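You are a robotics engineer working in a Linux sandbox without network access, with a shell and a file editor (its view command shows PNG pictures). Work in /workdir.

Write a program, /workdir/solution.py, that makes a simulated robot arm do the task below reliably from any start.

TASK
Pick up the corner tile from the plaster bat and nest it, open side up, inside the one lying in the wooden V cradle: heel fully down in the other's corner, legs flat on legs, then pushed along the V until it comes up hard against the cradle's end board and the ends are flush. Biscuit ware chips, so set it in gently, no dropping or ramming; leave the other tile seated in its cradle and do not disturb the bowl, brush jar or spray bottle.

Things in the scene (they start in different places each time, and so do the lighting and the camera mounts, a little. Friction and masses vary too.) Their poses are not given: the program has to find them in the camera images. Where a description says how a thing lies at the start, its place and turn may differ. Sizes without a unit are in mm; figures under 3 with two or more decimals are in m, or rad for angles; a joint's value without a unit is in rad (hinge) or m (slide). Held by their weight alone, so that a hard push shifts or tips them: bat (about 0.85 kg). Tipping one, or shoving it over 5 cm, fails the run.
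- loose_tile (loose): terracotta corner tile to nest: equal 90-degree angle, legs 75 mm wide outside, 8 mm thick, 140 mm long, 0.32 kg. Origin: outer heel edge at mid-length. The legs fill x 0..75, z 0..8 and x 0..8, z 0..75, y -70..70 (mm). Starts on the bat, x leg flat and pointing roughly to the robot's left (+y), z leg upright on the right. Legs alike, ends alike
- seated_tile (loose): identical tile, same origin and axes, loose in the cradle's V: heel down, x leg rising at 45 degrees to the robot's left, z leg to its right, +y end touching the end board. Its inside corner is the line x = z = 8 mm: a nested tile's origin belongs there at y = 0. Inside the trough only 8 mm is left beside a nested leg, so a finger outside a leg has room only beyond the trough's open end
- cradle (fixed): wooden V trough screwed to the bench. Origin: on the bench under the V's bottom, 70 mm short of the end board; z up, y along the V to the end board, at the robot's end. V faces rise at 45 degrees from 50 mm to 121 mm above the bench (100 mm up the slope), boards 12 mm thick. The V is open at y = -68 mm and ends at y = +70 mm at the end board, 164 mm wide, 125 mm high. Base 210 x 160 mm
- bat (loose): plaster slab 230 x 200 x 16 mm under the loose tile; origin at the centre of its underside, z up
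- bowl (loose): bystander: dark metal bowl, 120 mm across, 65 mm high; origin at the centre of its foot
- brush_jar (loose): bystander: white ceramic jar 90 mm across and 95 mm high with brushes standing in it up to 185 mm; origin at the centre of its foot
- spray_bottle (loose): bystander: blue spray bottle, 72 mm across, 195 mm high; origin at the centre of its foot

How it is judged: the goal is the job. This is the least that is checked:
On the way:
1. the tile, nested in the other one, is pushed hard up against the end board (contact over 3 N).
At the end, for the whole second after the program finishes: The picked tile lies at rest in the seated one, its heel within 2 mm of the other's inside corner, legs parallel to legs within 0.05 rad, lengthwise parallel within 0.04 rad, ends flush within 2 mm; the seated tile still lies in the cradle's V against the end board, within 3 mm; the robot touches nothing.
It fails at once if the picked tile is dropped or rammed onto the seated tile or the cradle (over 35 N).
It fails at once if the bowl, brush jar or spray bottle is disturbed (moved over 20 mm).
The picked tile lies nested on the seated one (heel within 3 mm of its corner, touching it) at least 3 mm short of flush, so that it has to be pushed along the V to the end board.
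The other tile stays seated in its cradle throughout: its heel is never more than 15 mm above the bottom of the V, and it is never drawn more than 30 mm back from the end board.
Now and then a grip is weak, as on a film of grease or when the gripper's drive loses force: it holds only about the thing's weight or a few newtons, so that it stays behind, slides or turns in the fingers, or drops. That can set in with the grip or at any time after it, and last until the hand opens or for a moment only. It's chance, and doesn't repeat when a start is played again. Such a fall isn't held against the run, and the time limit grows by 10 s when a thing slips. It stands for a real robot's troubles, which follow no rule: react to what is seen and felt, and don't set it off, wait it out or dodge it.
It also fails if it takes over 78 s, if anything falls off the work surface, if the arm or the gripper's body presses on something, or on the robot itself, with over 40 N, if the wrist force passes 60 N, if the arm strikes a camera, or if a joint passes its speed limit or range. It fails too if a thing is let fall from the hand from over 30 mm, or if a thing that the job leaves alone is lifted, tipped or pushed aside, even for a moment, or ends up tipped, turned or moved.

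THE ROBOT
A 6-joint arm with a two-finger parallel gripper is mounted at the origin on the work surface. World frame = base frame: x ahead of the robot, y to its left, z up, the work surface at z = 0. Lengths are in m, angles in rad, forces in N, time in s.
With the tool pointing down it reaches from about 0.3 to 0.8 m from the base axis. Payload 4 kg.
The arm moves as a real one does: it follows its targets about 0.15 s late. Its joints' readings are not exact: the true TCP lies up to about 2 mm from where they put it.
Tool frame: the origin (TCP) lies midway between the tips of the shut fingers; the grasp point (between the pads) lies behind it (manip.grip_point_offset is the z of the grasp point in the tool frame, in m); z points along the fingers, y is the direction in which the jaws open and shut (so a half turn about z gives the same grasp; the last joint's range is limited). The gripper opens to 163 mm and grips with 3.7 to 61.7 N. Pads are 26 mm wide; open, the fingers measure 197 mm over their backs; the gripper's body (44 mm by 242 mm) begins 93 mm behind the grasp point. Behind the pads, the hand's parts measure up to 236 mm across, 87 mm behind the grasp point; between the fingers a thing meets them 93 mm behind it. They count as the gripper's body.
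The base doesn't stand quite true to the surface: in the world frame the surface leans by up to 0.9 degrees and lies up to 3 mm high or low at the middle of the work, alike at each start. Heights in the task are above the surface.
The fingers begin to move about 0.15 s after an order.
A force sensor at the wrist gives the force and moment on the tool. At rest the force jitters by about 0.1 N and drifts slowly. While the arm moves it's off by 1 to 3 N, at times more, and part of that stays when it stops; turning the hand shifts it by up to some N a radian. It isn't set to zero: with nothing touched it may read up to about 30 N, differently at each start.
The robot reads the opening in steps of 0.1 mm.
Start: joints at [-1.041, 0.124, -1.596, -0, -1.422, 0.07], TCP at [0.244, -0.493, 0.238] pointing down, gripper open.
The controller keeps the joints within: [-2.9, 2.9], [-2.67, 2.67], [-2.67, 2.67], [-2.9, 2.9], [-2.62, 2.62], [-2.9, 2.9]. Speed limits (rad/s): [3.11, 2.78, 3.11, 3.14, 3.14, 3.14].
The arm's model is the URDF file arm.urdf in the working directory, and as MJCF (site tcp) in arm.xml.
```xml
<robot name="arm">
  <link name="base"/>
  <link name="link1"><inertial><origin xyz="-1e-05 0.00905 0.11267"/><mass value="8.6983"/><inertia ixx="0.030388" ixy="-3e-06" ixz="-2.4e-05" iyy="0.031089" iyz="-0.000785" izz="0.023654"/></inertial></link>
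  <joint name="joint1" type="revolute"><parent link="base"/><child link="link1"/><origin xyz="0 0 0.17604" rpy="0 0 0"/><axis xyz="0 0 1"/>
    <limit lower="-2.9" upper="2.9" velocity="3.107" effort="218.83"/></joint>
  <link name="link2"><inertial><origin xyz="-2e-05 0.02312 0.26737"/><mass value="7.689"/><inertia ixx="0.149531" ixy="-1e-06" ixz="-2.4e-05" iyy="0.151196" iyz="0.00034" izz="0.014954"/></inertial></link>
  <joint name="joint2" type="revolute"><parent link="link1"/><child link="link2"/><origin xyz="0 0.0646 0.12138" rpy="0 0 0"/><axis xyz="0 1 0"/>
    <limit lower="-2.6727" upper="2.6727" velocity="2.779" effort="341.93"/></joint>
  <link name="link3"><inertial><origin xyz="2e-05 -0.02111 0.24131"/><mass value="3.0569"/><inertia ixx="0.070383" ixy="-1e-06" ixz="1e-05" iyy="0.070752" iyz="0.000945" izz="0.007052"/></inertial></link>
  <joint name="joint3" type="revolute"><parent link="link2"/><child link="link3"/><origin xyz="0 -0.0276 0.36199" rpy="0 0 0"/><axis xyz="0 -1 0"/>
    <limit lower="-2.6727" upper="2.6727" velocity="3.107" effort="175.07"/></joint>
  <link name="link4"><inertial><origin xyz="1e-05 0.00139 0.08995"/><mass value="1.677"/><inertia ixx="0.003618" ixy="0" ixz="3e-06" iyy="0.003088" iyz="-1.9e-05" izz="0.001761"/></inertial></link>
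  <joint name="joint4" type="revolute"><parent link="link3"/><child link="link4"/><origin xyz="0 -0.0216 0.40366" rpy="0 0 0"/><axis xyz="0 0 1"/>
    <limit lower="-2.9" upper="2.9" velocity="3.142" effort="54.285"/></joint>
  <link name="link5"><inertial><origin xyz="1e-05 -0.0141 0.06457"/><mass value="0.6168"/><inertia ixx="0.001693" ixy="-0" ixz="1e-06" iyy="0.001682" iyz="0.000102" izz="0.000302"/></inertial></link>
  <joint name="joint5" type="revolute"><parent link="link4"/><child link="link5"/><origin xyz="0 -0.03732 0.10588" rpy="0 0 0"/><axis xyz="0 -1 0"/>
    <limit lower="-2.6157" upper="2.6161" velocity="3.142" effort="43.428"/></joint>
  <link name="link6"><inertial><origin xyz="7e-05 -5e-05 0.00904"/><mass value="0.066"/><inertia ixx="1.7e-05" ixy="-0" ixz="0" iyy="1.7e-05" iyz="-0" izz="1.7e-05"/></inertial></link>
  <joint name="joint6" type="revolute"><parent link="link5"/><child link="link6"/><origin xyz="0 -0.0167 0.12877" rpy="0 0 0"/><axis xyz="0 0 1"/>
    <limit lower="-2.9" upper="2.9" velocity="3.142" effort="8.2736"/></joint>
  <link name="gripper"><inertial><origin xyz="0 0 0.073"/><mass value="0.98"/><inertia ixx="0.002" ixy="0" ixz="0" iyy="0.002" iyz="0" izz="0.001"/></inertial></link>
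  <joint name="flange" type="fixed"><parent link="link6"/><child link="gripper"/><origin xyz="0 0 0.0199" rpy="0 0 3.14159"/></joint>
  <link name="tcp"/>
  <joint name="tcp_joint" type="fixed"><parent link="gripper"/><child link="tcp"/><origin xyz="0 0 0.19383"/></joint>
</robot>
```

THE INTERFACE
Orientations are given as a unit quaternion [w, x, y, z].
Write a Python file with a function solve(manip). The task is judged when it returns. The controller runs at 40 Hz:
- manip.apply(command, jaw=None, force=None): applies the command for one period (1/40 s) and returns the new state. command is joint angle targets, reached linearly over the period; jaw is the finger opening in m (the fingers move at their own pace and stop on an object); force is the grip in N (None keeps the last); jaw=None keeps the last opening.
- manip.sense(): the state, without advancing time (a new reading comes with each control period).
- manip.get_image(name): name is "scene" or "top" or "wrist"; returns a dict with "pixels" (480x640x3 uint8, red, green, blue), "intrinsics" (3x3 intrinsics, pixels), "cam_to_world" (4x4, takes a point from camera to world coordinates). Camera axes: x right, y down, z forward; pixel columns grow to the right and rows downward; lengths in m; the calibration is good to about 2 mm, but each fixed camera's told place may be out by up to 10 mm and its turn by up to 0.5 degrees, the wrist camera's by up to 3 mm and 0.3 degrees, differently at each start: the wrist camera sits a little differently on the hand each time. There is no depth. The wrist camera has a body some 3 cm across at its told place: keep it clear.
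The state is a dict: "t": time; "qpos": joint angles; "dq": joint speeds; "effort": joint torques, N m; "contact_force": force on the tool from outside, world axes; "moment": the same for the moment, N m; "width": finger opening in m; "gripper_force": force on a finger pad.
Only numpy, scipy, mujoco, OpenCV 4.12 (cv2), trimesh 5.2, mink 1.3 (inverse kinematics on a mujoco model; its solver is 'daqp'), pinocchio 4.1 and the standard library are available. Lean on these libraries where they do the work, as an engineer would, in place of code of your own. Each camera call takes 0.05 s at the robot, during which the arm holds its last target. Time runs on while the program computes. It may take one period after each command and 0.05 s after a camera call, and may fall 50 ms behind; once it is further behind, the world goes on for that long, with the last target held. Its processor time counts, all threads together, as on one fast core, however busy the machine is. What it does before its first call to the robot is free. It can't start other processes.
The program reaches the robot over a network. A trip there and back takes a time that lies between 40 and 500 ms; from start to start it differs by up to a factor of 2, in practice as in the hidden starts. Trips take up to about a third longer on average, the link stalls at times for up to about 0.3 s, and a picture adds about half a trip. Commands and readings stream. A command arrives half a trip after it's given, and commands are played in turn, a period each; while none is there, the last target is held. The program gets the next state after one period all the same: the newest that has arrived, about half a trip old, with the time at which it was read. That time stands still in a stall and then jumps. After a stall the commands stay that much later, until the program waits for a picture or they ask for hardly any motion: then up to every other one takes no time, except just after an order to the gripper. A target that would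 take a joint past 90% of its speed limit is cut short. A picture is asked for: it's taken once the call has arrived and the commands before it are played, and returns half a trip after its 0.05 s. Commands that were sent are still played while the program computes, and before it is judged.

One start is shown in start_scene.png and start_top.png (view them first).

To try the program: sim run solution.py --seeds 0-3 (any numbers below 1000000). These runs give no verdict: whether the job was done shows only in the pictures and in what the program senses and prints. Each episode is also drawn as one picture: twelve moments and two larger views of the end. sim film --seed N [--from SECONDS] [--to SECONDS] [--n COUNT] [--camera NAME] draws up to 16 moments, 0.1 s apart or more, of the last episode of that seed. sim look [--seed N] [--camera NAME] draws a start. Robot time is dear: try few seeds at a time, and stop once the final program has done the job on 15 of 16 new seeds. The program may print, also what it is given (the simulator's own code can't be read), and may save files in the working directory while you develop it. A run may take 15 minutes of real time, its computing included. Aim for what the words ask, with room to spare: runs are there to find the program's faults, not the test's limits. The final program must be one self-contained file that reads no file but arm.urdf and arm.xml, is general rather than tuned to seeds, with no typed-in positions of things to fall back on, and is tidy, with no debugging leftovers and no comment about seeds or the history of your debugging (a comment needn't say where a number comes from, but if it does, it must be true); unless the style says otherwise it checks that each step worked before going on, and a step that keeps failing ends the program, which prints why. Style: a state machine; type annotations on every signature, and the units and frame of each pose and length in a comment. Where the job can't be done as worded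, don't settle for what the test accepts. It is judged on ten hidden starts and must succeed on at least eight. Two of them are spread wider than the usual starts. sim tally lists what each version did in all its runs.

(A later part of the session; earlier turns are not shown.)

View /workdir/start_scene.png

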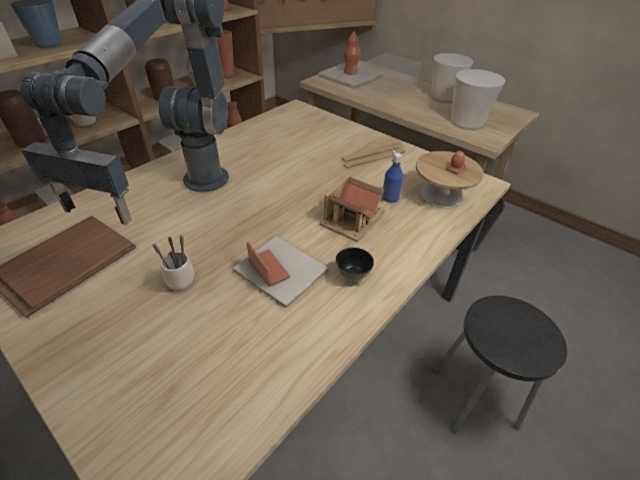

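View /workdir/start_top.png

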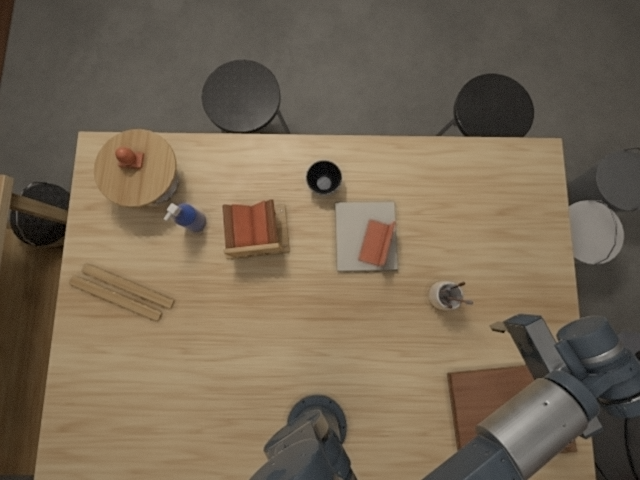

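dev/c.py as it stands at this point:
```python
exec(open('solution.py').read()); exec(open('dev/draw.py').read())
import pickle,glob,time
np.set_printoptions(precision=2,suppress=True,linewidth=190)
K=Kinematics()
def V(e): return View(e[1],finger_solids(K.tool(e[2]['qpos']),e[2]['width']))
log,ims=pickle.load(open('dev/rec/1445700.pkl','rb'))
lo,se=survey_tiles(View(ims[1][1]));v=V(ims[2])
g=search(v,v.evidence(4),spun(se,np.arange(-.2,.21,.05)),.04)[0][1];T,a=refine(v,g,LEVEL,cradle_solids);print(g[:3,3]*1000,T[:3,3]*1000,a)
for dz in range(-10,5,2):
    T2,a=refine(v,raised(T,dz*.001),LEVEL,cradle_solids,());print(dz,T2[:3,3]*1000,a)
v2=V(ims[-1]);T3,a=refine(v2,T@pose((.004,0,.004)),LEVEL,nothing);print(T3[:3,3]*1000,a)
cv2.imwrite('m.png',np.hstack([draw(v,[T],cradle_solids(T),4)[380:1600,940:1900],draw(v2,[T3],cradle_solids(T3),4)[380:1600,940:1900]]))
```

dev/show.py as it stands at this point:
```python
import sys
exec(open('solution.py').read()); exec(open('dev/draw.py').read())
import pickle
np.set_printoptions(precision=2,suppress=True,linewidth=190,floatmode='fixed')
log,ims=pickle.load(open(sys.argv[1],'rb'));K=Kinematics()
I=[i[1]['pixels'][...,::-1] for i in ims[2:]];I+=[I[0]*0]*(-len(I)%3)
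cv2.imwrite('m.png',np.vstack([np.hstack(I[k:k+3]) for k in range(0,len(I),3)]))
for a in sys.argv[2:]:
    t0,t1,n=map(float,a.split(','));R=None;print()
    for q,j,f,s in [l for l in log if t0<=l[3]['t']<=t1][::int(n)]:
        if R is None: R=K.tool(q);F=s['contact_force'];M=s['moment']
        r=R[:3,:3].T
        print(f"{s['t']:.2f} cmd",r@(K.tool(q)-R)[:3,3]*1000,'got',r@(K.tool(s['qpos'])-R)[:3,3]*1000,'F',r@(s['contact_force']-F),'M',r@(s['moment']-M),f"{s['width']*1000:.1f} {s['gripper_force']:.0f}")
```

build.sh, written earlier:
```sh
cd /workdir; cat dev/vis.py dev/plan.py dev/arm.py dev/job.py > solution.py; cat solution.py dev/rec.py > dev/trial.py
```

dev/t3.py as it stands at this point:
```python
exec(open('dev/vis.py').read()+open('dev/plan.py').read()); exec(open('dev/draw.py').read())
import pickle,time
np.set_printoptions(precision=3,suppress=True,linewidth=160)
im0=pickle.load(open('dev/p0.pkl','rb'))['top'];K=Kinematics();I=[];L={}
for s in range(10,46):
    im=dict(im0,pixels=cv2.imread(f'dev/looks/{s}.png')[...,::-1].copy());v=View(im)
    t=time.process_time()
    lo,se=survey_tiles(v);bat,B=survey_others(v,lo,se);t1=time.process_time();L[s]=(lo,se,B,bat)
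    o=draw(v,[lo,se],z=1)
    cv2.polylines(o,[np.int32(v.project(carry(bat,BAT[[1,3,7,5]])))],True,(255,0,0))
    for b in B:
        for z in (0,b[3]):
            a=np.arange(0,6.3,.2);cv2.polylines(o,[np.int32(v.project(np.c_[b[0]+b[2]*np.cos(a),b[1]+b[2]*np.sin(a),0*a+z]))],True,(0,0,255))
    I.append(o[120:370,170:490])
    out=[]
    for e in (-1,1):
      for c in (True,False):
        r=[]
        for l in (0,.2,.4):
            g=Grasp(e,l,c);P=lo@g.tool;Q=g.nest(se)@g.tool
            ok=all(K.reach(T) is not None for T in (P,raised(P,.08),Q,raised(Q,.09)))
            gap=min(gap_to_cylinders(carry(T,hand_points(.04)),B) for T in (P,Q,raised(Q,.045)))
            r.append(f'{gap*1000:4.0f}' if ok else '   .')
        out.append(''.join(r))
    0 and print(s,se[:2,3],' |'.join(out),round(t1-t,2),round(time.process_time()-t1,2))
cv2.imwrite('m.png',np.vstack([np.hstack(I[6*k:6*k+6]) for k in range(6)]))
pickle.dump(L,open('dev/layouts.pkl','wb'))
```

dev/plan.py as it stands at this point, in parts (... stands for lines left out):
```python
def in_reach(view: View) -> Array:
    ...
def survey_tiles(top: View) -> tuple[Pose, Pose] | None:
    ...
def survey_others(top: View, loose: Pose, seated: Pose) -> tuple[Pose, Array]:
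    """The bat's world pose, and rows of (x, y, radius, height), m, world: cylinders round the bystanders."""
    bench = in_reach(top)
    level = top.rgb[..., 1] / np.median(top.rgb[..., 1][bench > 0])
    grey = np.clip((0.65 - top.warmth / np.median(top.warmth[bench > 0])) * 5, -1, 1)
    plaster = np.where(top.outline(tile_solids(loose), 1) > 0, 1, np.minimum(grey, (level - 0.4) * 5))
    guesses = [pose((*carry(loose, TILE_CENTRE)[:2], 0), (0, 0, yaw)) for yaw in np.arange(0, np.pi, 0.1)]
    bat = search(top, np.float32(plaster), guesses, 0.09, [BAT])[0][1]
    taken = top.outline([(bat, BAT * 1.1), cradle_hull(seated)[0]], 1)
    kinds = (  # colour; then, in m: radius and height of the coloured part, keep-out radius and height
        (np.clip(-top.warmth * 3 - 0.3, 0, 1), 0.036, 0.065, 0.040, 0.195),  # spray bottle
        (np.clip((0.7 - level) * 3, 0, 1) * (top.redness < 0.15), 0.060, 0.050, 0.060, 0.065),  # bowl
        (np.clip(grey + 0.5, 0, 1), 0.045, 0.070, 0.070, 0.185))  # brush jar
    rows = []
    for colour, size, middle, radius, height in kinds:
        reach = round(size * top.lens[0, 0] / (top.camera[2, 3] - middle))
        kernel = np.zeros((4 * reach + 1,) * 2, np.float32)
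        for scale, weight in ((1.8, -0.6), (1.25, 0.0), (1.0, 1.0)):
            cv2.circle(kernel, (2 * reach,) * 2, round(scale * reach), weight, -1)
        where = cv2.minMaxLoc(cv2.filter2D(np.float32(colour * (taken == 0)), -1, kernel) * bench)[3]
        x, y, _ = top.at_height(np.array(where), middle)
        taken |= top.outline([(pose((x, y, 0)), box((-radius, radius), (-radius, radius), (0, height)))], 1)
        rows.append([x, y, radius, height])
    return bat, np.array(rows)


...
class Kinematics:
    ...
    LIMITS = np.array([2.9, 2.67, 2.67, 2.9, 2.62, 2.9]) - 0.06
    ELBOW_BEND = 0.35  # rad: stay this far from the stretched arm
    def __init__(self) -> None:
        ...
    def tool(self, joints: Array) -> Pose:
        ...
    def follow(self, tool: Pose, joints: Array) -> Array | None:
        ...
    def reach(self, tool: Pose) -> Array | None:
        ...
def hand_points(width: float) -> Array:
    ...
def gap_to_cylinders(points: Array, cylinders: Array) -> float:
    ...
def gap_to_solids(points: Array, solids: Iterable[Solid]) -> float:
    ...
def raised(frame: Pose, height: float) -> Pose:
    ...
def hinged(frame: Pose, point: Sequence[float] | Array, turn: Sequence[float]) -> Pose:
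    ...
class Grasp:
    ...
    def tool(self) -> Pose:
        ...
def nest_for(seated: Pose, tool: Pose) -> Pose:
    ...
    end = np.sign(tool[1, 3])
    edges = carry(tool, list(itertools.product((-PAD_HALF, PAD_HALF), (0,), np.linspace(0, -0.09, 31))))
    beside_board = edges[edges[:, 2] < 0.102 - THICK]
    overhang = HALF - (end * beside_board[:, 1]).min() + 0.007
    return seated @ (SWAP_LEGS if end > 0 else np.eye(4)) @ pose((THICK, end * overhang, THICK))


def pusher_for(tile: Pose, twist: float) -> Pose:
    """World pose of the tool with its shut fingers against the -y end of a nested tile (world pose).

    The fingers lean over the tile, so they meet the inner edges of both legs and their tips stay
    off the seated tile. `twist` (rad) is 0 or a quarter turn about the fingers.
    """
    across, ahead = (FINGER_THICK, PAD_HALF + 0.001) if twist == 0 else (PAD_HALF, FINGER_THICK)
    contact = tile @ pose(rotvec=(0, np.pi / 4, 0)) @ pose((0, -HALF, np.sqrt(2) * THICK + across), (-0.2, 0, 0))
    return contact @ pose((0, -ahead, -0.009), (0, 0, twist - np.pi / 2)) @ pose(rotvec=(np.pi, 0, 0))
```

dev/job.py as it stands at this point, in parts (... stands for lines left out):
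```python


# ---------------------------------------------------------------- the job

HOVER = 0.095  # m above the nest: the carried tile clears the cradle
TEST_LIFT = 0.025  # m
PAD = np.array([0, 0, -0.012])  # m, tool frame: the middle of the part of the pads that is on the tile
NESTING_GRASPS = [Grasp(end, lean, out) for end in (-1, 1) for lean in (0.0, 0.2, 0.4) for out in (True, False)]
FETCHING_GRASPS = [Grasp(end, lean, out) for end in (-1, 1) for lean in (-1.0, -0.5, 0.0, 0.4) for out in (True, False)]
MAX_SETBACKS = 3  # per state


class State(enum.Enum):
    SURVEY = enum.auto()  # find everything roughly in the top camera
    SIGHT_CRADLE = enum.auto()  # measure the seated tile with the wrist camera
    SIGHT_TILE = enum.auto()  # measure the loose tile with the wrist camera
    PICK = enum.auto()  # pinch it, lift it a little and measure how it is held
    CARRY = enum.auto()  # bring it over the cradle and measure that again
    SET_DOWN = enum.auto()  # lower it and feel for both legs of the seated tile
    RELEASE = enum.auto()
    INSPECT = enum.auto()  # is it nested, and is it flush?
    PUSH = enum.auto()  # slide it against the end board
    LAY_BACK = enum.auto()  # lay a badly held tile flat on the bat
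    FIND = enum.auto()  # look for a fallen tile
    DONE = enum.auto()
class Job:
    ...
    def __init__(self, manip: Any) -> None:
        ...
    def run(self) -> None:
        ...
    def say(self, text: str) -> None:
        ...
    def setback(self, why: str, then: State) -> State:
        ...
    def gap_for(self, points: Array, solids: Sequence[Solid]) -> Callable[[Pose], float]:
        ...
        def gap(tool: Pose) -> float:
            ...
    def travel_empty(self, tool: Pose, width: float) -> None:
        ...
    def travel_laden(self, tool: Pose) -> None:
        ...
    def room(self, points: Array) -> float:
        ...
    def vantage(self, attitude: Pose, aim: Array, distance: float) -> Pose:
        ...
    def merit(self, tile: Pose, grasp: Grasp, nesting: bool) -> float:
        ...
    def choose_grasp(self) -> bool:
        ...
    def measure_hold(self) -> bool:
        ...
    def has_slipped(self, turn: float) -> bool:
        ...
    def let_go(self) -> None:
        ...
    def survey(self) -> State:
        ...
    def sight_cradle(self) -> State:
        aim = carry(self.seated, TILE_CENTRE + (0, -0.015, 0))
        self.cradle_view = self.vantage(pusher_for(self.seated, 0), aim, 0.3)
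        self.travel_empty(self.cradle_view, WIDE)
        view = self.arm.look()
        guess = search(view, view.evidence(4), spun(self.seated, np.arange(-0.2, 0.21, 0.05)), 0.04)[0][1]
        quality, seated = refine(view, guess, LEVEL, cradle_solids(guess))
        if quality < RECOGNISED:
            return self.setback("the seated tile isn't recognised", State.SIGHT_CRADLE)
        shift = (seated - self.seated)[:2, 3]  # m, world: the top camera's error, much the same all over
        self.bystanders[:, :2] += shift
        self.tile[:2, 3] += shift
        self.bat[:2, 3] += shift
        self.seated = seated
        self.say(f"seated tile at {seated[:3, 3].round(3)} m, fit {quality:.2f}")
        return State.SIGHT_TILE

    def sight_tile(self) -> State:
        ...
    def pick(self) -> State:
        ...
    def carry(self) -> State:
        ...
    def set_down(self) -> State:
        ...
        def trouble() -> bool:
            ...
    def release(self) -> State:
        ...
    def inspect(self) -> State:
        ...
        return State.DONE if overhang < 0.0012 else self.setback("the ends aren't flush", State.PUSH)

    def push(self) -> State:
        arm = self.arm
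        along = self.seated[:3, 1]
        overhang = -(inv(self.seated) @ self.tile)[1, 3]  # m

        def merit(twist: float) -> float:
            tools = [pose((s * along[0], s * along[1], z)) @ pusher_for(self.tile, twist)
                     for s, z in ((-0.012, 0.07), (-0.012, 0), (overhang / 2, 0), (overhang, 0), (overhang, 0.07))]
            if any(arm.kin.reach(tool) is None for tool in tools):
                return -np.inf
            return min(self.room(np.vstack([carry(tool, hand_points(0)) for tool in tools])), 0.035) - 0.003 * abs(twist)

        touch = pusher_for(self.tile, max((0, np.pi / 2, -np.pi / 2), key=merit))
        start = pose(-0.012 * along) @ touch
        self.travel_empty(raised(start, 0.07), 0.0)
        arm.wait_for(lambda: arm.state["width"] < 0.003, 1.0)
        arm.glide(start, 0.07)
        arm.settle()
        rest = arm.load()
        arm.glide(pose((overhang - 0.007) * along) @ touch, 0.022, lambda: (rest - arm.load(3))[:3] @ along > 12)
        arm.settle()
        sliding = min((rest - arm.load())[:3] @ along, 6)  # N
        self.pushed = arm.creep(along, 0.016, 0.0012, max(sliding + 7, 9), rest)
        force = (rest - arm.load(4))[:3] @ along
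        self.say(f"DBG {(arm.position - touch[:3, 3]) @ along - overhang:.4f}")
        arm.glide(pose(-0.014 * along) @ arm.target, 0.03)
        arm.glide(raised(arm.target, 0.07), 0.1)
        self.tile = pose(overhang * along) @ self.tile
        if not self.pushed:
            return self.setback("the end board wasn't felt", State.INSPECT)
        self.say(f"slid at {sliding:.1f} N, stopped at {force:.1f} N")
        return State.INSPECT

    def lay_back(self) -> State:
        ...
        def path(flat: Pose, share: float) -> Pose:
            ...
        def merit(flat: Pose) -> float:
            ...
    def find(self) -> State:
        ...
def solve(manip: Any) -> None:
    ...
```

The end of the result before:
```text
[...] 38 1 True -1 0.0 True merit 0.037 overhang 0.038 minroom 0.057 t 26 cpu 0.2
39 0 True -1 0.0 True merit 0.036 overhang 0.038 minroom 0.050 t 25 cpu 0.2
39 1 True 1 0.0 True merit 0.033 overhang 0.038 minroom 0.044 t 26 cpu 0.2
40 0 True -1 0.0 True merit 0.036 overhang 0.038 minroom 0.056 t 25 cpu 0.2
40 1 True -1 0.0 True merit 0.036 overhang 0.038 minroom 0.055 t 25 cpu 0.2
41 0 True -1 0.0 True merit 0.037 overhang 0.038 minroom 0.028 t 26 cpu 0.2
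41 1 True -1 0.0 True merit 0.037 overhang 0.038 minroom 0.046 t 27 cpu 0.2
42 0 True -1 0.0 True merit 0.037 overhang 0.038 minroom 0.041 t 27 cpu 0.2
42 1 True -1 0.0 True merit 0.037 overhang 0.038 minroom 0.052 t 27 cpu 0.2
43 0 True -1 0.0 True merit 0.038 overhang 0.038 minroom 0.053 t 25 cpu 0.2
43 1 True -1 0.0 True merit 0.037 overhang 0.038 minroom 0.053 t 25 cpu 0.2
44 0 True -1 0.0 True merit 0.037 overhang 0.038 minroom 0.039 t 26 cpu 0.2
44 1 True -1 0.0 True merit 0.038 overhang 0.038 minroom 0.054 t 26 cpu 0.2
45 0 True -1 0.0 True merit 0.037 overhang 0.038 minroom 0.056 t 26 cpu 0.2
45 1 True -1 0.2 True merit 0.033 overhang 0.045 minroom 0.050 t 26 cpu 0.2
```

```bash
cd /workdir; cat > dev/c.py <<'E'
exec(open('dev/fake.py').read().split("rng=")[0])
v=View(p['shut']);c=v.at_height(np.array([141,348]),.095);print(c)
for px in ((40,385),(89,450),(148,440)): print([norm((v.at_height(np.array(px),z)-c)[:2]).round(3) for z in (.165,.175,.185)])
t=View(p['top']);lo,se=survey_tiles(t);print(survey_others(t,lo,se)[1])
for s in (15,29,34,26):
    lo,se,B,bat=L[s];m=M();m.path=[];j=Job(m);j.tile,j.seated,j.bystanders,j.bat=lo,se,B,bat
    print(s,'in tile',carry(inv(lo),np.c_[B[:,:2],[0]*3])[:,:2].ravel(),'in cradle',carry(inv(se@inv(SEATED_IN_CRADLE)),np.c_[B[:,:2],[0]*3])[:,:2].ravel())
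    for e in (-1,1):
        for o in (True,False): print(e,o,np.array([j.merit(lo,Grasp(e,l,o),True) for l in (-.5,-.3,0,.2,.4)]))
    for tw in (0,np.pi/2,-np.pi/2): print(tw,[round(j.room(carry(pusher_for(se@pose((.008,y,.008)),tw),hand_points(0))),3) for y in (-.05,0)])
cv2.imwrite('m.png',np.hstack([cv2.resize(cv2.imread(f'dev/looks/{s}.png')[150:350,x:x+200],None,fx=3,fy=3,interpolation=cv2.INTER_CUBIC) for s,x in ((15,340),(29,320),(34,150))]))
E
python dev/c.py
```

View /workdir/m.png

```text
[ 0.345 -0.331  0.095]
[np.float64(0.04), np.float64(0.036), np.float64(0.034)]
[np.float64(0.04), np.float64(0.031), np.float64(0.022)]
[np.float64(0.041), np.float64(0.039), np.float64(0.039)]
[[ 0.667  0.377  0.04   0.195]
 [ 0.781 -0.015  0.06   0.065]
 [ 0.355 -0.331  0.07   0.185]]
15 in tile [ 0.662  0.345  0.43   0.026 -0.163 -0.011] in cradle [ 0.237 -0.032 -0.101 -0.236 -0.662 -0.039]
-1 True [-0.001 -0.012 -0.023 -0.031 -0.033]
-1 False [-inf -inf -inf -inf -inf]
1 True [-inf -inf -inf -inf -inf]
1 False [  -inf   -inf -0.017 -0.04  -0.037]
0 [0.091, 0.077]
1.5707963267948966 [0.091, 0.1]
-1.5707963267948966 [0.091, 0.124]
29 in tile [ 0.58  -0.147  0.197 -0.32  -0.189 -0.078] in cradle [ 0.281 -0.099 -0.11  -0.253 -0.484  0.009]
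-1 True [-0.008 -0.003 -0.001 -0.001  0.003]
-1 False [-inf -inf -inf -inf -inf]
1 True [-inf -inf -inf -inf -inf]
1 False [  -inf -0.009 -0.013 -0.017  0.001]
0 [0.111, 0.12]
1.5707963267948966 [0.106, 0.141]
-1.5707963267948966 [0.106, 0.141]
34 in tile [ 0.441 -0.216  0.061 -0.226 -0.275  0.232] in cradle [ 0.053 -0.169 -0.324 -0.217 -0.705  0.205]
-1 True [ 0.005  0.01   0.017  0.007 -0.004]
-1 False [  -inf   -inf   -inf   -inf -0.007]
1 True [-inf -inf -inf -inf -inf]
1 False [  -inf   -inf  0.012  0.002 -0.008]
0 [-0.007, 0.039]
1.5707963267948966 [-0.005, 0.003]
-1.5707963267948966 [-0.005, 0.003]
26 in tile [ 0.616 -0.047  0.304 -0.232 -0.187  0.026] in cradle [ 0.277 -0.103 -0.082 -0.152 -0.434  0.277]
-1 True [  -inf   -inf  0.016  0.003 -0.007]
-1 False [-inf -inf -inf -inf -inf]
1 True [-inf -inf -inf -inf -inf]
1 False [  -inf   -inf -0.019 -0.019 -0.014]
0 [0.057, 0.073]
1.5707963267948966 [0.048, 0.066]
-1.5707963267948966 [0.048, 0.066]
```

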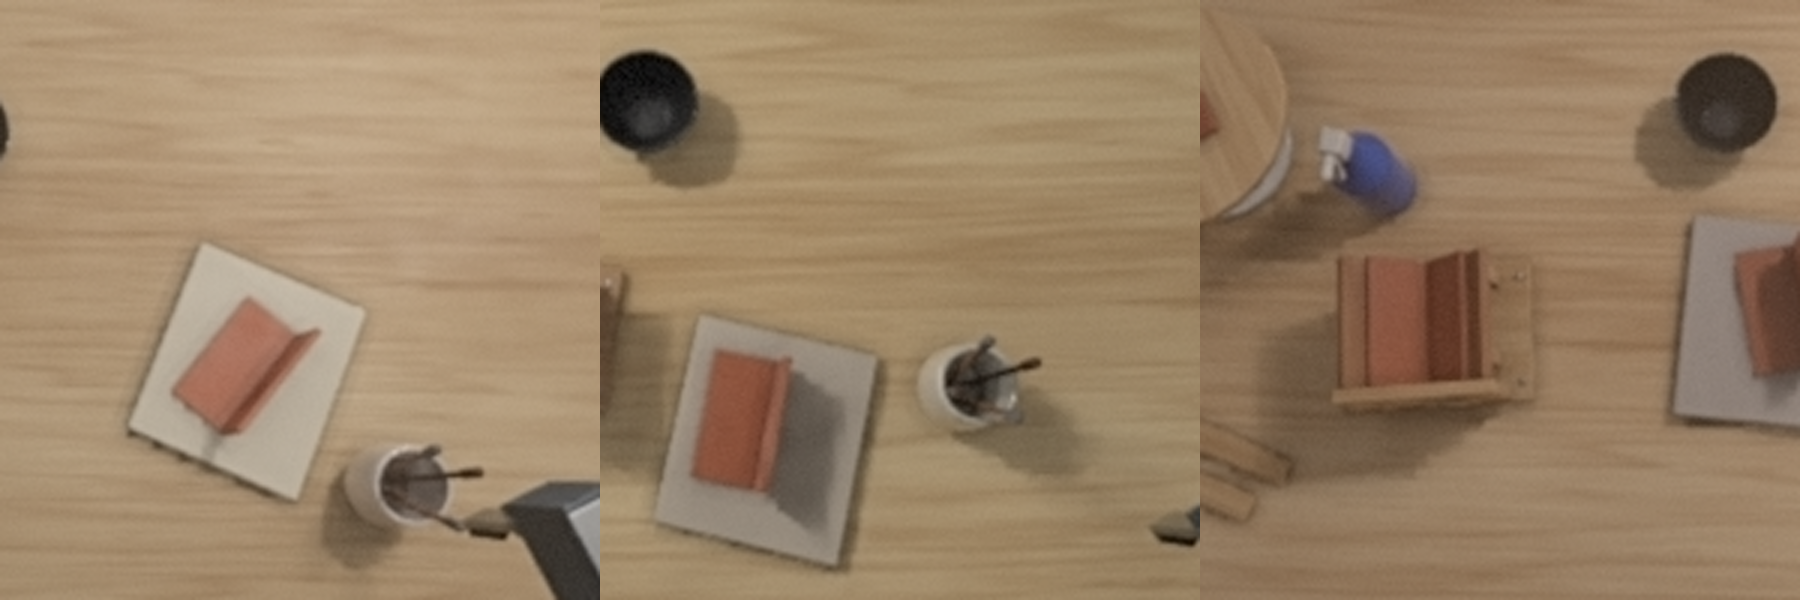

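```bash
cd /workdir; python - <<'E'
s=open('dev/plan.py').read()
s=s.replace("0.045, 0.070, 0.070, 0.185","0.045, 0.070, 0.048, 0.185")
s=s.replace("def pusher_for(tile: Pose, twist: float) -> Pose:","def pusher_for(tile: Pose, lean: float = 0.2, twist: float = 0.0) -> Pose:").replace("(-0.2, 0, 0))","(-lean, 0, 0))").replace("""The fingers lean over the tile, so they meet the inner edges of both legs and their tips stay
    off the seated tile.""","""The fingers `lean` (rad) over the tile, so they meet the inner edges of both legs and their tips
    stay off the seated tile.""")
open('dev/plan.py','w').write(s)
s=open('dev/job.py').read()
s=s.replace("for lean in (0.0, 0.2, 0.4) for out","for lean in (-0.3, 0.0, 0.2, 0.4) for out").replace("pusher_for(self.seated, 0)","pusher_for(self.seated)")
a=s.index("        def merit(twist");b=s.index("        start = pose(-0.012")
s=s[:a]+'''        def merit(lean: float, twist: float) -> float:
            tools = [raised(pose(ahead * along) @ pusher_for(self.tile, lean, twist), height) for ahead, height in
                     ((-0.012, 0.07), (-0.012, 0), (overhang / 2, 0), (overhang, 0), (overhang, 0.07))]
            if any(arm.kin.reach(tool) is None for tool in tools):
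                return -np.inf
            room = self.room(np.vstack([carry(tool, hand_points(0)) for tool in tools]))
            return min(room, 0.03) - 0.015 * lean - 0.003 * abs(twist)

        touch = pusher_for(self.tile, *max(PUSHES, key=lambda way: merit(*way)))
'''+s[b:]
s=s.replace("MAX_SETBACKS =","PUSHES = ((0.2, 0.0), (0.45, 0.0), (0.2, np.pi / 2), (0.2, -np.pi / 2))  # lean and twist, rad\nMAX_SETBACKS =")
open('dev/job.py','w').write(s)
E
sh dev/build.sh; for s in 15 25 27 34; do sim run dev/trial.py --seeds $s; done
```

```text
seed 15: ran (39.19 s, 0.5 s of it while the program computed)
  peaks (forces smoothed over 0.04 s; joint_speed as a share of its limit): {'wrist_N': 12.23, 'joint_speed': 0.43}
  printed:
      3.9 s  SIGHT_CRADLE: seated tile at [0.531 0.188 0.049] m, fit 0.60
      6.6 s  SIGHT_TILE: loose tile at [ 0.457 -0.331  0.018] m, fit 0.68
      6.6 s  PICK: Grasp(end=-1, lean=-0.3, camera_out=True)
     11.3 s  PICK: DBG hold [0.46, 0.7, 0.56, 0.61, 0.58] [ 1.892 -1.239 -0.292] [-0.001 -0.003  0.001]
     13.6 s  CARRY: DBG hold [0.62, 0.61, 0.47, 0.44, 0.51] [ 1.709 -1.021 -0.44 ] [ 0.001 -0.001  0.004]
     18.2 s  SET_DOWN: DBG z [10.582  0.268  2.117] [-0.753 -5.463  3.762  0.135  0.194  0.315] 0.325
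     22.2 s  SET_DOWN: DBG x [ 1.142 -0.014  3.026] [-0.339  4.897  4.728  1.794  0.177 -0.188]
     22.2 s  SET_DOWN: felt both legs
     26.5 s  INSPECT: heel 1.1 mm from the corner, 41.2 mm short of flush, 0.003 rad askew, fit 0.66
     34.9 s  PUSH: DBG -0.0001
     36.0 s  PUSH: slid at 1.4 N, stopped at 11.7 N
     37.7 s  INSPECT: heel 0.6 mm from the corner, 0.4 mm short of flush, 0.003 rad askew, fit 0.65
    dev/rec/1483238.pkl
seed 15 drawn, picture: /workdir/pics/film_9_15.png
1 run
seed 25: ran (39.26 s, 0.51 s of it while the program computed)
  peaks (forces smoothed over 0.04 s; joint_speed as a share of its limit): {'wrist_N': 16.52, 'joint_speed': 0.67}
  printed:
      4.0 s  SIGHT_CRADLE: seated tile at [0.393 0.173 0.046] m, fit 0.72
      6.6 s  SIGHT_TILE: loose tile at [ 0.543 -0.34   0.016] m, fit 0.56
      6.6 s  PICK: Grasp(end=-1, lean=0.0, camera_out=False)
     10.9 s  PICK: DBG hold [0.72, 0.71, 0.63, 0.63, 0.63] [-1.102  0.018 -0.005] [0.003 0.    0.003]
     13.5 s  CARRY: DBG hold [0.69, 0.69, 0.42, 0.61, 0.45] [-1.541 -0.145  0.468] [0.    0.002 0.008]
     18.3 s  SET_DOWN: DBG z [10.822 -0.252  1.952] [-0.799 -5.816  4.079 -0.024  0.188  0.25 ] 0.325
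     22.7 s  SET_DOWN: DBG x [-0.145 -0.138  2.844] [-1.916  6.183  7.435  2.398  0.355  0.249]
     22.7 s  SET_DOWN: felt both legs
     27.4 s  INSPECT: heel 0.4 mm from the corner, 33.5 mm short of flush, 0.003 rad askew, fit 0.65
     34.8 s  PUSH: DBG -0.0010
     36.0 s  PUSH: slid at 2.3 N, stopped at 15.4 N
     37.8 s  INSPECT: heel 0.4 mm from the corner, 0.4 mm short of flush, 0.005 rad askew, fit 0.68
    dev/rec/1485278.pkl
seed 25 drawn, picture: /workdir/pics/film_10_25.png
1 run
seed 27: ran (39.62 s, 0.53 s of it while the program computed)
  peaks (forces smoothed over 0.04 s; joint_speed as a share of its limit): {'wrist_N': 19.59, 'joint_speed': 0.45}
  printed:
      2.8 s  SIGHT_CRADLE: seated tile at [ 0.691 -0.191  0.047] m, fit 0.59
      5.0 s  SIGHT_TILE: loose tile at [0.5   0.143 0.011] m, fit 0.57
      5.0 s  PICK: Grasp(end=-1, lean=0.2, camera_out=True)
      9.3 s  PICK: DBG hold [0.49, 0.66, 0.57, 0.58, 0.41] [-2.939 -0.335  0.426] [-0.005 -0.001 -0.002]
     12.2 s  CARRY: DBG hold [0.52, 0.52, 0.41, 0.4, 0.44] [-3.197 -0.36  -0.402] [-0.007 -0.    -0.001]
     19.4 s  SET_DOWN: DBG z [10.808 -0.071 -2.682] [-1.713 -4.02   4.539  0.084  0.11   0.123] 0.3
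     22.9 s  SET_DOWN: DBG x [ 2.295 -0.224 -1.759] [ 0.589  4.734  4.933  1.326 -0.258 -0.02 ]
     22.9 s  SET_DOWN: felt both legs
     27.1 s  INSPECT: heel 1.0 mm from the corner, 45.0 mm short of flush, 0.003 rad askew, fit 0.56
     35.3 s  PUSH: DBG 0.0002
     36.5 s  PUSH: slid at 3.5 N, stopped at 16.2 N
     38.2 s  INSPECT: heel 1.1 mm from the corner, 0.7 mm short of flush, 0.004 rad askew, fit 0.50
    dev/rec/1487374.pkl
seed 27 drawn, picture: /workdir/pics/film_11_27.png
1 run
seed 34: ran (38.69 s, 0.54 s of it while the program computed)
  peaks (forces smoothed over 0.04 s; joint_speed as a share of its limit): {'wrist_N': 14.17, 'joint_speed': 0.47}
  printed:
      4.3 s  SIGHT_CRADLE: seated tile at [0.52  0.315 0.045] m, fit 0.71
      6.6 s  SIGHT_TILE: loose tile at [ 0.558 -0.102  0.015] m, fit 0.56
      6.6 s  PICK: Grasp(end=-1, lean=0.0, camera_out=True)
     11.1 s  PICK: DBG hold [0.57, 0.57, 0.46, 0.46, 0.5] [ 0.25   0.433 -1.644] [-0.001 -0.004  0.002]
     13.4 s  CARRY: DBG hold [0.6, 0.61, 0.53, 0.53, 0.52] [-0.009  0.36  -1.785] [-0.004 -0.     0.003]
     20.0 s  SET_DOWN: DBG z [10.814 -0.158  0.022] [-0.493 -5.819  3.774  0.006  0.192  0.277] 0.375
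     21.9 s  SET_DOWN: DBG x [ 9.979 -0.213 -0.289] [ 0.712 -5.429 11.351  1.385  0.278  0.001]
     21.9 s  SET_DOWN: felt both legs
     26.2 s  INSPECT: heel 0.5 mm from the corner, 37.1 mm short of flush, 0.007 rad askew, fit 0.68
     34.2 s  PUSH: DBG -0.0016
     35.3 s  PUSH: slid at 2.1 N, stopped at 13.1 N
     37.2 s  INSPECT: heel 1.0 mm from the corner, 0.2 mm short of flush, 0.003 rad askew, fit 0.70
    dev/rec/1489663.pkl
seed 34 drawn, picture: /workdir/pics/film_12_34.png
1 run
```

```bash
cd /workdir; python dev/show.py dev/rec/1489663.pkl 19.2,23.2,4; python dev/show.py dev/rec/1485278.pkl 17.5,24,6;  python dev/show.py dev/rec/1485278.pkl
```

View /workdir/m.png

View /workdir/pics/film_12_34.png

```text

19.21 cmd [0.00 0.00 0.00] got [-0.05  0.08 -0.51] F [0.00 0.00 0.00] M [0.00 0.00 0.00] 7.8 55
19.31 cmd [ 0.00 -0.00  0.16] got [-0.02 -0.01 -0.35] F [ 0.02 -0.08  0.08] M [ 0.00 -0.01  0.00] 7.8 55
19.38 cmd [ 0.00 -0.00  0.32] got [-0.00 -0.05 -0.24] F [ 0.05 -0.16  0.11] M [-0.00 -0.01  0.01] 7.8 55
19.51 cmd [ 0.00 -0.00  0.48] got [ 0.02 -0.03 -0.08] F [-0.01  0.25 -0.60] M [-0.01 -0.02 -0.01] 7.8 55
19.61 cmd [ 0.00 -0.00  0.64] got [ 0.04  0.01 -0.02] F [-0.09  0.30 -1.64] M [ 0.03 -0.07 -0.01] 7.8 55
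19.71 cmd [ 0.00 -0.00  0.72] got [0.07 0.05 0.05] F [-0.26  0.61 -2.98] M [ 0.02 -0.15 -0.02] 7.8 55
19.79 cmd [ 0.00 -0.00  0.72] got [0.10 0.08 0.11] F [-0.37  0.87 -4.13] M [ 0.02 -0.21 -0.03] 7.8 55
19.91 cmd [ 0.00 -0.00  0.72] got [0.13 0.14 0.19] F [-0.65  1.41 -6.12] M [ 0.02 -0.30 -0.05] 7.8 55
20.00 cmd [ 0.00 -0.00  0.72] got [0.14 0.18 0.24] F [-0.70  1.39 -6.79] M [ 0.02 -0.34 -0.06] 7.8 55
20.10 cmd [ 0.00 -0.00  0.31] got [0.15 0.17 0.24] F [-0.78  1.35 -6.91] M [ 0.05 -0.34 -0.05] 7.8 55
20.16 cmd [-0.01  0.00 -1.88] got [0.15 0.18 0.24] F [-0.90  1.42 -6.92] M [ 0.04 -0.35 -0.05] 7.8 55
20.26 cmd [-0.01  0.00 -3.24] got [0.15 0.17 0.24] F [-0.85  1.39 -6.75] M [ 0.04 -0.35 -0.05] 7.8 55
20.41 cmd [-0.01  0.09 -3.18] got [0.15 0.18 0.25] F [-0.80  1.38 -6.86] M [ 0.04 -0.35 -0.06] 7.8 55
20.52 cmd [-0.01  0.79 -2.57] got [0.15 0.17 0.23] F [-0.80  1.48 -6.87] M [ 0.05 -0.35 -0.05] 7.8 55
20.61 cmd [-0.00  1.94 -1.58] got [0.10 0.16 0.22] F [ 0.13  2.29 -7.29] M [-0.13 -0.10 -0.02] 7.8 55
20.70 cmd [ 0.00  2.80 -0.83] got [0.09 0.15 0.22] F [ 0.57  2.52 -7.55] M [-0.20 -0.00 -0.01] 7.8 55
20.79 cmd [ 0.01  3.00 -0.66] got [0.09 0.15 0.21] F [ 0.66  2.53 -7.65] M [-0.21  0.00 -0.02] 7.8 55
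20.91 cmd [ 0.01  3.00 -0.66] got [0.09 0.15 0.22] F [ 1.19  2.25 -7.35] M [-0.13  0.15  0.02] 7.8 55
20.98 cmd [ 0.01  3.00 -0.66] got [0.10 0.16 0.22] F [ 1.71  1.68 -7.31] M [-0.04  0.28  0.06] 7.8 55
21.10 cmd [ 0.01  3.24 -0.66] got [0.07 0.43 0.46] F [  2.84  -0.39 -11.17] M [0.66 0.48 0.16] 7.8 55
21.19 cmd [ 0.01  3.48 -0.66] got [0.09 0.46 0.48] F [  2.16  -0.67 -11.47] M [0.75 0.36 0.15] 7.8 55
21.30 cmd [ 0.01  3.72 -0.66] got [0.10 0.45 0.48] F [  2.15  -0.77 -11.38] M [0.74 0.36 0.15] 7.8 55
21.40 cmd [ 0.01  3.96 -0.65] got [0.09 0.44 0.48] F [  2.32  -0.84 -11.42] M [0.77 0.39 0.15] 7.8 55
21.48 cmd [ 0.01  4.20 -0.65] got [0.11 0.46 0.49] F [  1.90  -1.31 -11.18] M [0.86 0.29 0.14] 7.8 55
21.62 cmd [ 0.01  4.32 -0.65] got [0.15 0.53 0.53] F [  1.13  -3.03 -11.86] M [1.24 0.04 0.14] 7.8 55
21.68 cmd [ 0.01  4.32 -0.65] got [0.16 0.57 0.55] F [  0.86  -3.53 -11.75] M [ 1.34 -0.01  0.12] 7.8 55
21.77 cmd [ 0.01  4.32 -0.65] got [0.18 0.68 0.55] F [  0.61  -3.92 -11.84] M [ 1.38 -0.08  0.10] 7.8 55
21.88 cmd [ 0.01  4.32 -0.65] got [0.19 0.86 0.56] F [  0.53  -4.03 -12.03] M [ 1.40 -0.10  0.10] 7.8 55
22.01 cmd [ 0.01  4.32 -0.65] got [0.19 0.93 0.56] F [  0.40  -4.00 -12.03] M [ 1.41 -0.11  0.10] 7.8 55
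22.10 cmd [ 0.01  4.32 -0.65] got [0.19 0.93 0.56] F [  0.35  -3.96 -11.94] M [ 1.41 -0.12  0.10] 7.8 55
22.21 cmd [ 0.01  4.32 -0.65] got [0.15 1.09 0.66] F [  1.25  -1.29 -10.23] M [0.56 0.15 0.05] 8.2 5
22.31 cmd [ 0.01  4.32 -0.65] got [0.14 1.12 0.70] F [  1.78  -1.86 -10.53] M [0.64 0.20 0.06] 8.2 5
22.38 cmd [ 0.01  4.32 -0.65] got [0.14 1.12 0.70] F [  1.79  -1.88 -10.67] M [0.63 0.20 0.06] 8.2 5
22.51 cmd [ 0.01  4.32 -0.65] got [0.13 1.12 0.71] F [  1.75  -1.95 -10.66] M [0.63 0.20 0.06] 8.2 5
22.59 cmd [ 0.01  4.32 -0.65] got [0.14 1.13 0.71] F [  1.81  -1.91 -10.65] M [0.63 0.20 0.06] 8.2 5
22.71 cmd [ 0.01  4.32 -0.65] got [-0.04  1.27  0.91] F [ 0.95 -1.07 -4.15] M [ 0.31 -0.05  0.05] 9.0 2
22.76 cmd [ 0.01  4.32 -0.65] got [-0.13  1.50  1.06] F [ 0.24 -1.94 -2.57] M [ 0.48 -0.15  0.12] 10.1 0
22.91 cmd [ 0.01  4.32 -0.65] got [-0.15  2.68  0.85] F [ 0.26 -1.06 -1.01] M [ 0.36 -0.13  0.11] 13.6 1
22.99 cmd [ 0.01  4.32 -0.65] got [-0.07  3.32  0.52] F [-0.22 -1.08 -1.58] M [ 0.37 -0.17  0.11] 15.6 1
23.09 cmd [ 0.01  4.32 -0.65] got [0.14 3.74 0.12] F [ 0.12 -1.11 -1.99] M [ 0.43 -0.16  0.12] 18.0 0
23.18 cmd [ 0.01  4.32 -0.69] got [ 0.28  3.92 -0.13] F [ 0.20 -2.33 -2.04] M [ 0.58 -0.12  0.11] 20.2 0

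17.52 cmd [0.00 0.00 0.00] got [ 0.07  0.01 -0.51] F [0.00 0.00 0.00] M [0.00 0.00 0.00] 7.8 55
17.67 cmd [ 0.00 -0.00  0.28] got [ 0.01  0.02 -0.25] F [-0.06  0.14 -0.02] M [ 0.02 -0.00 -0.01] 7.8 55
17.82 cmd [ 0.00 -0.00  0.55] got [-0.05  0.02 -0.04] F [-0.17  0.04 -0.30] M [0.01 0.01 0.00] 7.8 55
17.97 cmd [ 0.00 -0.00  0.83] got [-0.11  0.02  0.18] F [ 0.03 -0.10 -1.88] M [ 0.03  0.05 -0.01] 7.8 55
18.10 cmd [ 0.00 -0.00  0.88] got [-0.16 -0.05  0.29] F [ 0.09 -0.51 -4.19] M [ 0.03  0.16 -0.03] 7.8 55
18.26 cmd [ 0.00 -0.00  0.88] got [-0.23 -0.12  0.42] F [ 0.25 -1.27 -6.92] M [ 0.06  0.31 -0.04] 7.8 55
18.40 cmd [ 0.00 -0.00  0.05] got [-0.23 -0.14  0.43] F [ 0.26 -1.27 -7.45] M [ 0.03  0.33 -0.05] 7.8 55
18.55 cmd [-0.00  0.01 -2.93] got [-0.24 -0.14  0.43] F [ 0.38 -1.25 -7.48] M [ 0.01  0.33 -0.05] 7.8 55
18.69 cmd [-0.00 -0.19 -2.90] got [-0.24 -0.14  0.43] F [ 0.29 -1.33 -7.37] M [ 0.02  0.33 -0.05] 7.8 55
18.83 cmd [-0.01 -1.64 -1.64] got [-0.19 -0.11  0.42] F [-1.06 -2.19 -7.94] M [ 0.21  0.04 -0.03] 7.8 55
19.02 cmd [-0.02 -2.91 -0.55] got [0.62 0.14 0.28] F [-0.77  0.12 -1.13] M [-0.09 -0.05  0.03] 7.8 55
19.16 cmd [-0.02 -3.00 -0.47] got [ 0.51 -0.39 -0.32] F [-0.39  0.26 -0.20] M [ 0.02  0.00 -0.00] 7.8 55
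19.31 cmd [-0.03 -3.21 -0.47] got [ 0.16 -1.16 -0.95] F [-0.19  0.06 -0.50] M [0.01 0.00 0.02] 7.8 55
19.48 cmd [-0.03 -3.62 -0.48] got [ 0.33 -2.06 -0.66] F [ 0.06 -0.08 -0.26] M [ 0.02  0.00 -0.00] 7.8 55
19.60 cmd [-0.03 -4.04 -0.48] got [ 0.29 -2.57 -0.47] F [ 0.08  0.07 -0.07] M [ 0.02 -0.00  0.00] 7.8 55
19.77 cmd [-0.04 -4.45 -0.48] got [ 0.14 -3.28 -0.39] F [0.04 0.23 0.26] M [ 0.03 -0.00  0.00] 7.8 55
19.91 cmd [-0.04 -4.87 -0.48] got [ 0.18 -3.96 -0.37] F [-0.24  0.18  0.42] M [0.03 0.00 0.00] 7.8 55
20.07 cmd [-0.04 -5.28 -0.48] got [ 0.18 -4.45 -0.37] F [-0.42 -0.06  0.35] M [0.02 0.01 0.00] 7.8 55
20.21 cmd [-0.05 -5.70 -0.48] got [ 0.19 -4.87 -0.35] F [-0.36 -0.17  0.21] M [0.01 0.01 0.01] 7.8 55
20.38 cmd [-0.05 -6.11 -0.48] got [ 0.20 -5.41 -0.34] F [ 0.02 -0.06  0.23] M [0.02 0.01 0.00] 7.8 55
20.52 cmd [-0.05 -6.53 -0.48] got [ 0.21 -5.79 -0.33] F [-0.35  0.33  0.03] M [0.02 0.01 0.01] 7.8 55
20.67 cmd [-0.06 -6.94 -0.48] got [ 0.23 -6.23 -0.33] F [-0.40  0.16 -0.06] M [0.02 0.01 0.00] 7.8 55
20.82 cmd [-0.06 -7.36 -0.48] got [ 0.24 -6.64 -0.32] F [-0.41 -0.03 -0.13] M [0.01 0.01 0.00] 7.8 55
20.96 cmd [-0.06 -7.78 -0.48] got [ 0.25 -7.04 -0.30] F [-0.21 -0.07 -0.12] M [0.01 0.00 0.01] 7.8 55
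21.11 cmd [-0.07 -8.19 -0.48] got [ 0.27 -7.46 -0.29] F [-0.23  0.44 -0.29] M [ 0.02  0.01 -0.00] 7.8 55
21.27 cmd [-0.07 -8.61 -0.48] got [ 0.29 -7.94 -0.28] F [-0.23  0.25 -0.24] M [ 0.01 -0.00  0.00] 7.8 55
21.43 cmd [-0.07 -9.02 -0.49] got [ 0.31 -8.39 -0.27] F [-0.39 -0.00  0.01] M [0.01 0.01 0.01] 7.8 55
21.57 cmd [-0.08 -9.44 -0.49] got [ 0.33 -8.78 -0.26] F [-0.42 -0.13  0.05] M [0.01 0.01 0.01] 7.8 55
21.70 cmd [-0.08 -9.85 -0.49] got [ 0.06 -9.02 -0.41] F [-0.37 -0.17 -0.08] M [0.01 0.01 0.01] 7.8 55
21.88 cmd [ -0.08 -10.27  -0.49] got [-0.05 -9.44 -0.48] F [-0.10 -0.08 -0.25] M [0.01 0.01 0.01] 7.8 55
21.98 cmd [ -0.09 -10.68  -0.49] got [-0.03 -9.78 -0.48] F [-0.34  0.03  0.01] M [0.01 0.01 0.01] 7.8 55
22.17 cmd [ -0.09 -11.10  -0.49] got [ -0.00 -10.23  -0.46] F [-0.33 -0.21 -0.12] M [0.01 0.01 0.01] 7.8 55
22.32 cmd [ -0.09 -11.51  -0.49] got [ -0.07 -10.71  -0.45] F [ 0.07  1.18 -0.23] M [-0.36  0.03  0.03] 7.8 55
22.48 cmd [ -0.10 -11.72  -0.49] got [ -0.18 -10.89  -0.48] F [ 1.05  4.26 -0.05] M [-1.11  0.30  0.09] 7.8 55
22.62 cmd [ -0.10 -11.72  -0.49] got [ -0.21 -11.09  -0.47] F [ 2.08  8.73 -1.08] M [-2.14  0.52  0.17] 7.8 55
22.75 cmd [ -0.10 -11.72  -0.49] got [ -0.25 -11.14  -0.48] F [ 2.51 10.12 -1.10] M [-2.47  0.63  0.20] 7.8 55
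22.91 cmd [ -0.10 -11.72  -0.49] got [ -0.28 -11.18  -0.49] F [ 1.07  7.25 -0.79] M [-1.63  0.31  0.12] 8.0 5
23.06 cmd [ -0.10 -11.72  -0.49] got [ -0.28 -11.22  -0.51] F [1.01 8.02 0.74] M [-1.80  0.30  0.14] 8.0 5
23.21 cmd [ -0.10 -11.72  -0.49] got [ -0.28 -11.22  -0.52] F [0.94 7.96 0.86] M [-1.80  0.29  0.14] 8.0 5
23.37 cmd [ -0.10 -11.72  -0.49] got [ -0.29 -11.23  -0.52] F [0.90 8.04 0.79] M [-1.80  0.30  0.14] 8.0 5
23.52 cmd [ -0.10 -11.72  -0.49] got [ -0.42 -11.56  -0.72] F [-0.31  2.99 -2.90] M [-0.65  0.15  0.14] 10.8 0
23.67 cmd [ -0.10 -11.72  -0.49] got [ -0.42 -11.75  -0.74] F [-0.14  3.03 -2.84] M [-0.65  0.15  0.14] 14.4 0
23.81 cmd [ -0.10 -11.72  -0.49] got [ -0.42 -11.75  -0.74] F [-0.03  2.98 -2.84] M [-0.65  0.16  0.13] 17.9 0
23.97 cmd [ -0.10 -11.72  -1.41] got [ -0.42 -11.75  -0.74] F [-0.11  3.00 -2.81] M [-0.64  0.15  0.14] 21.2 0
```

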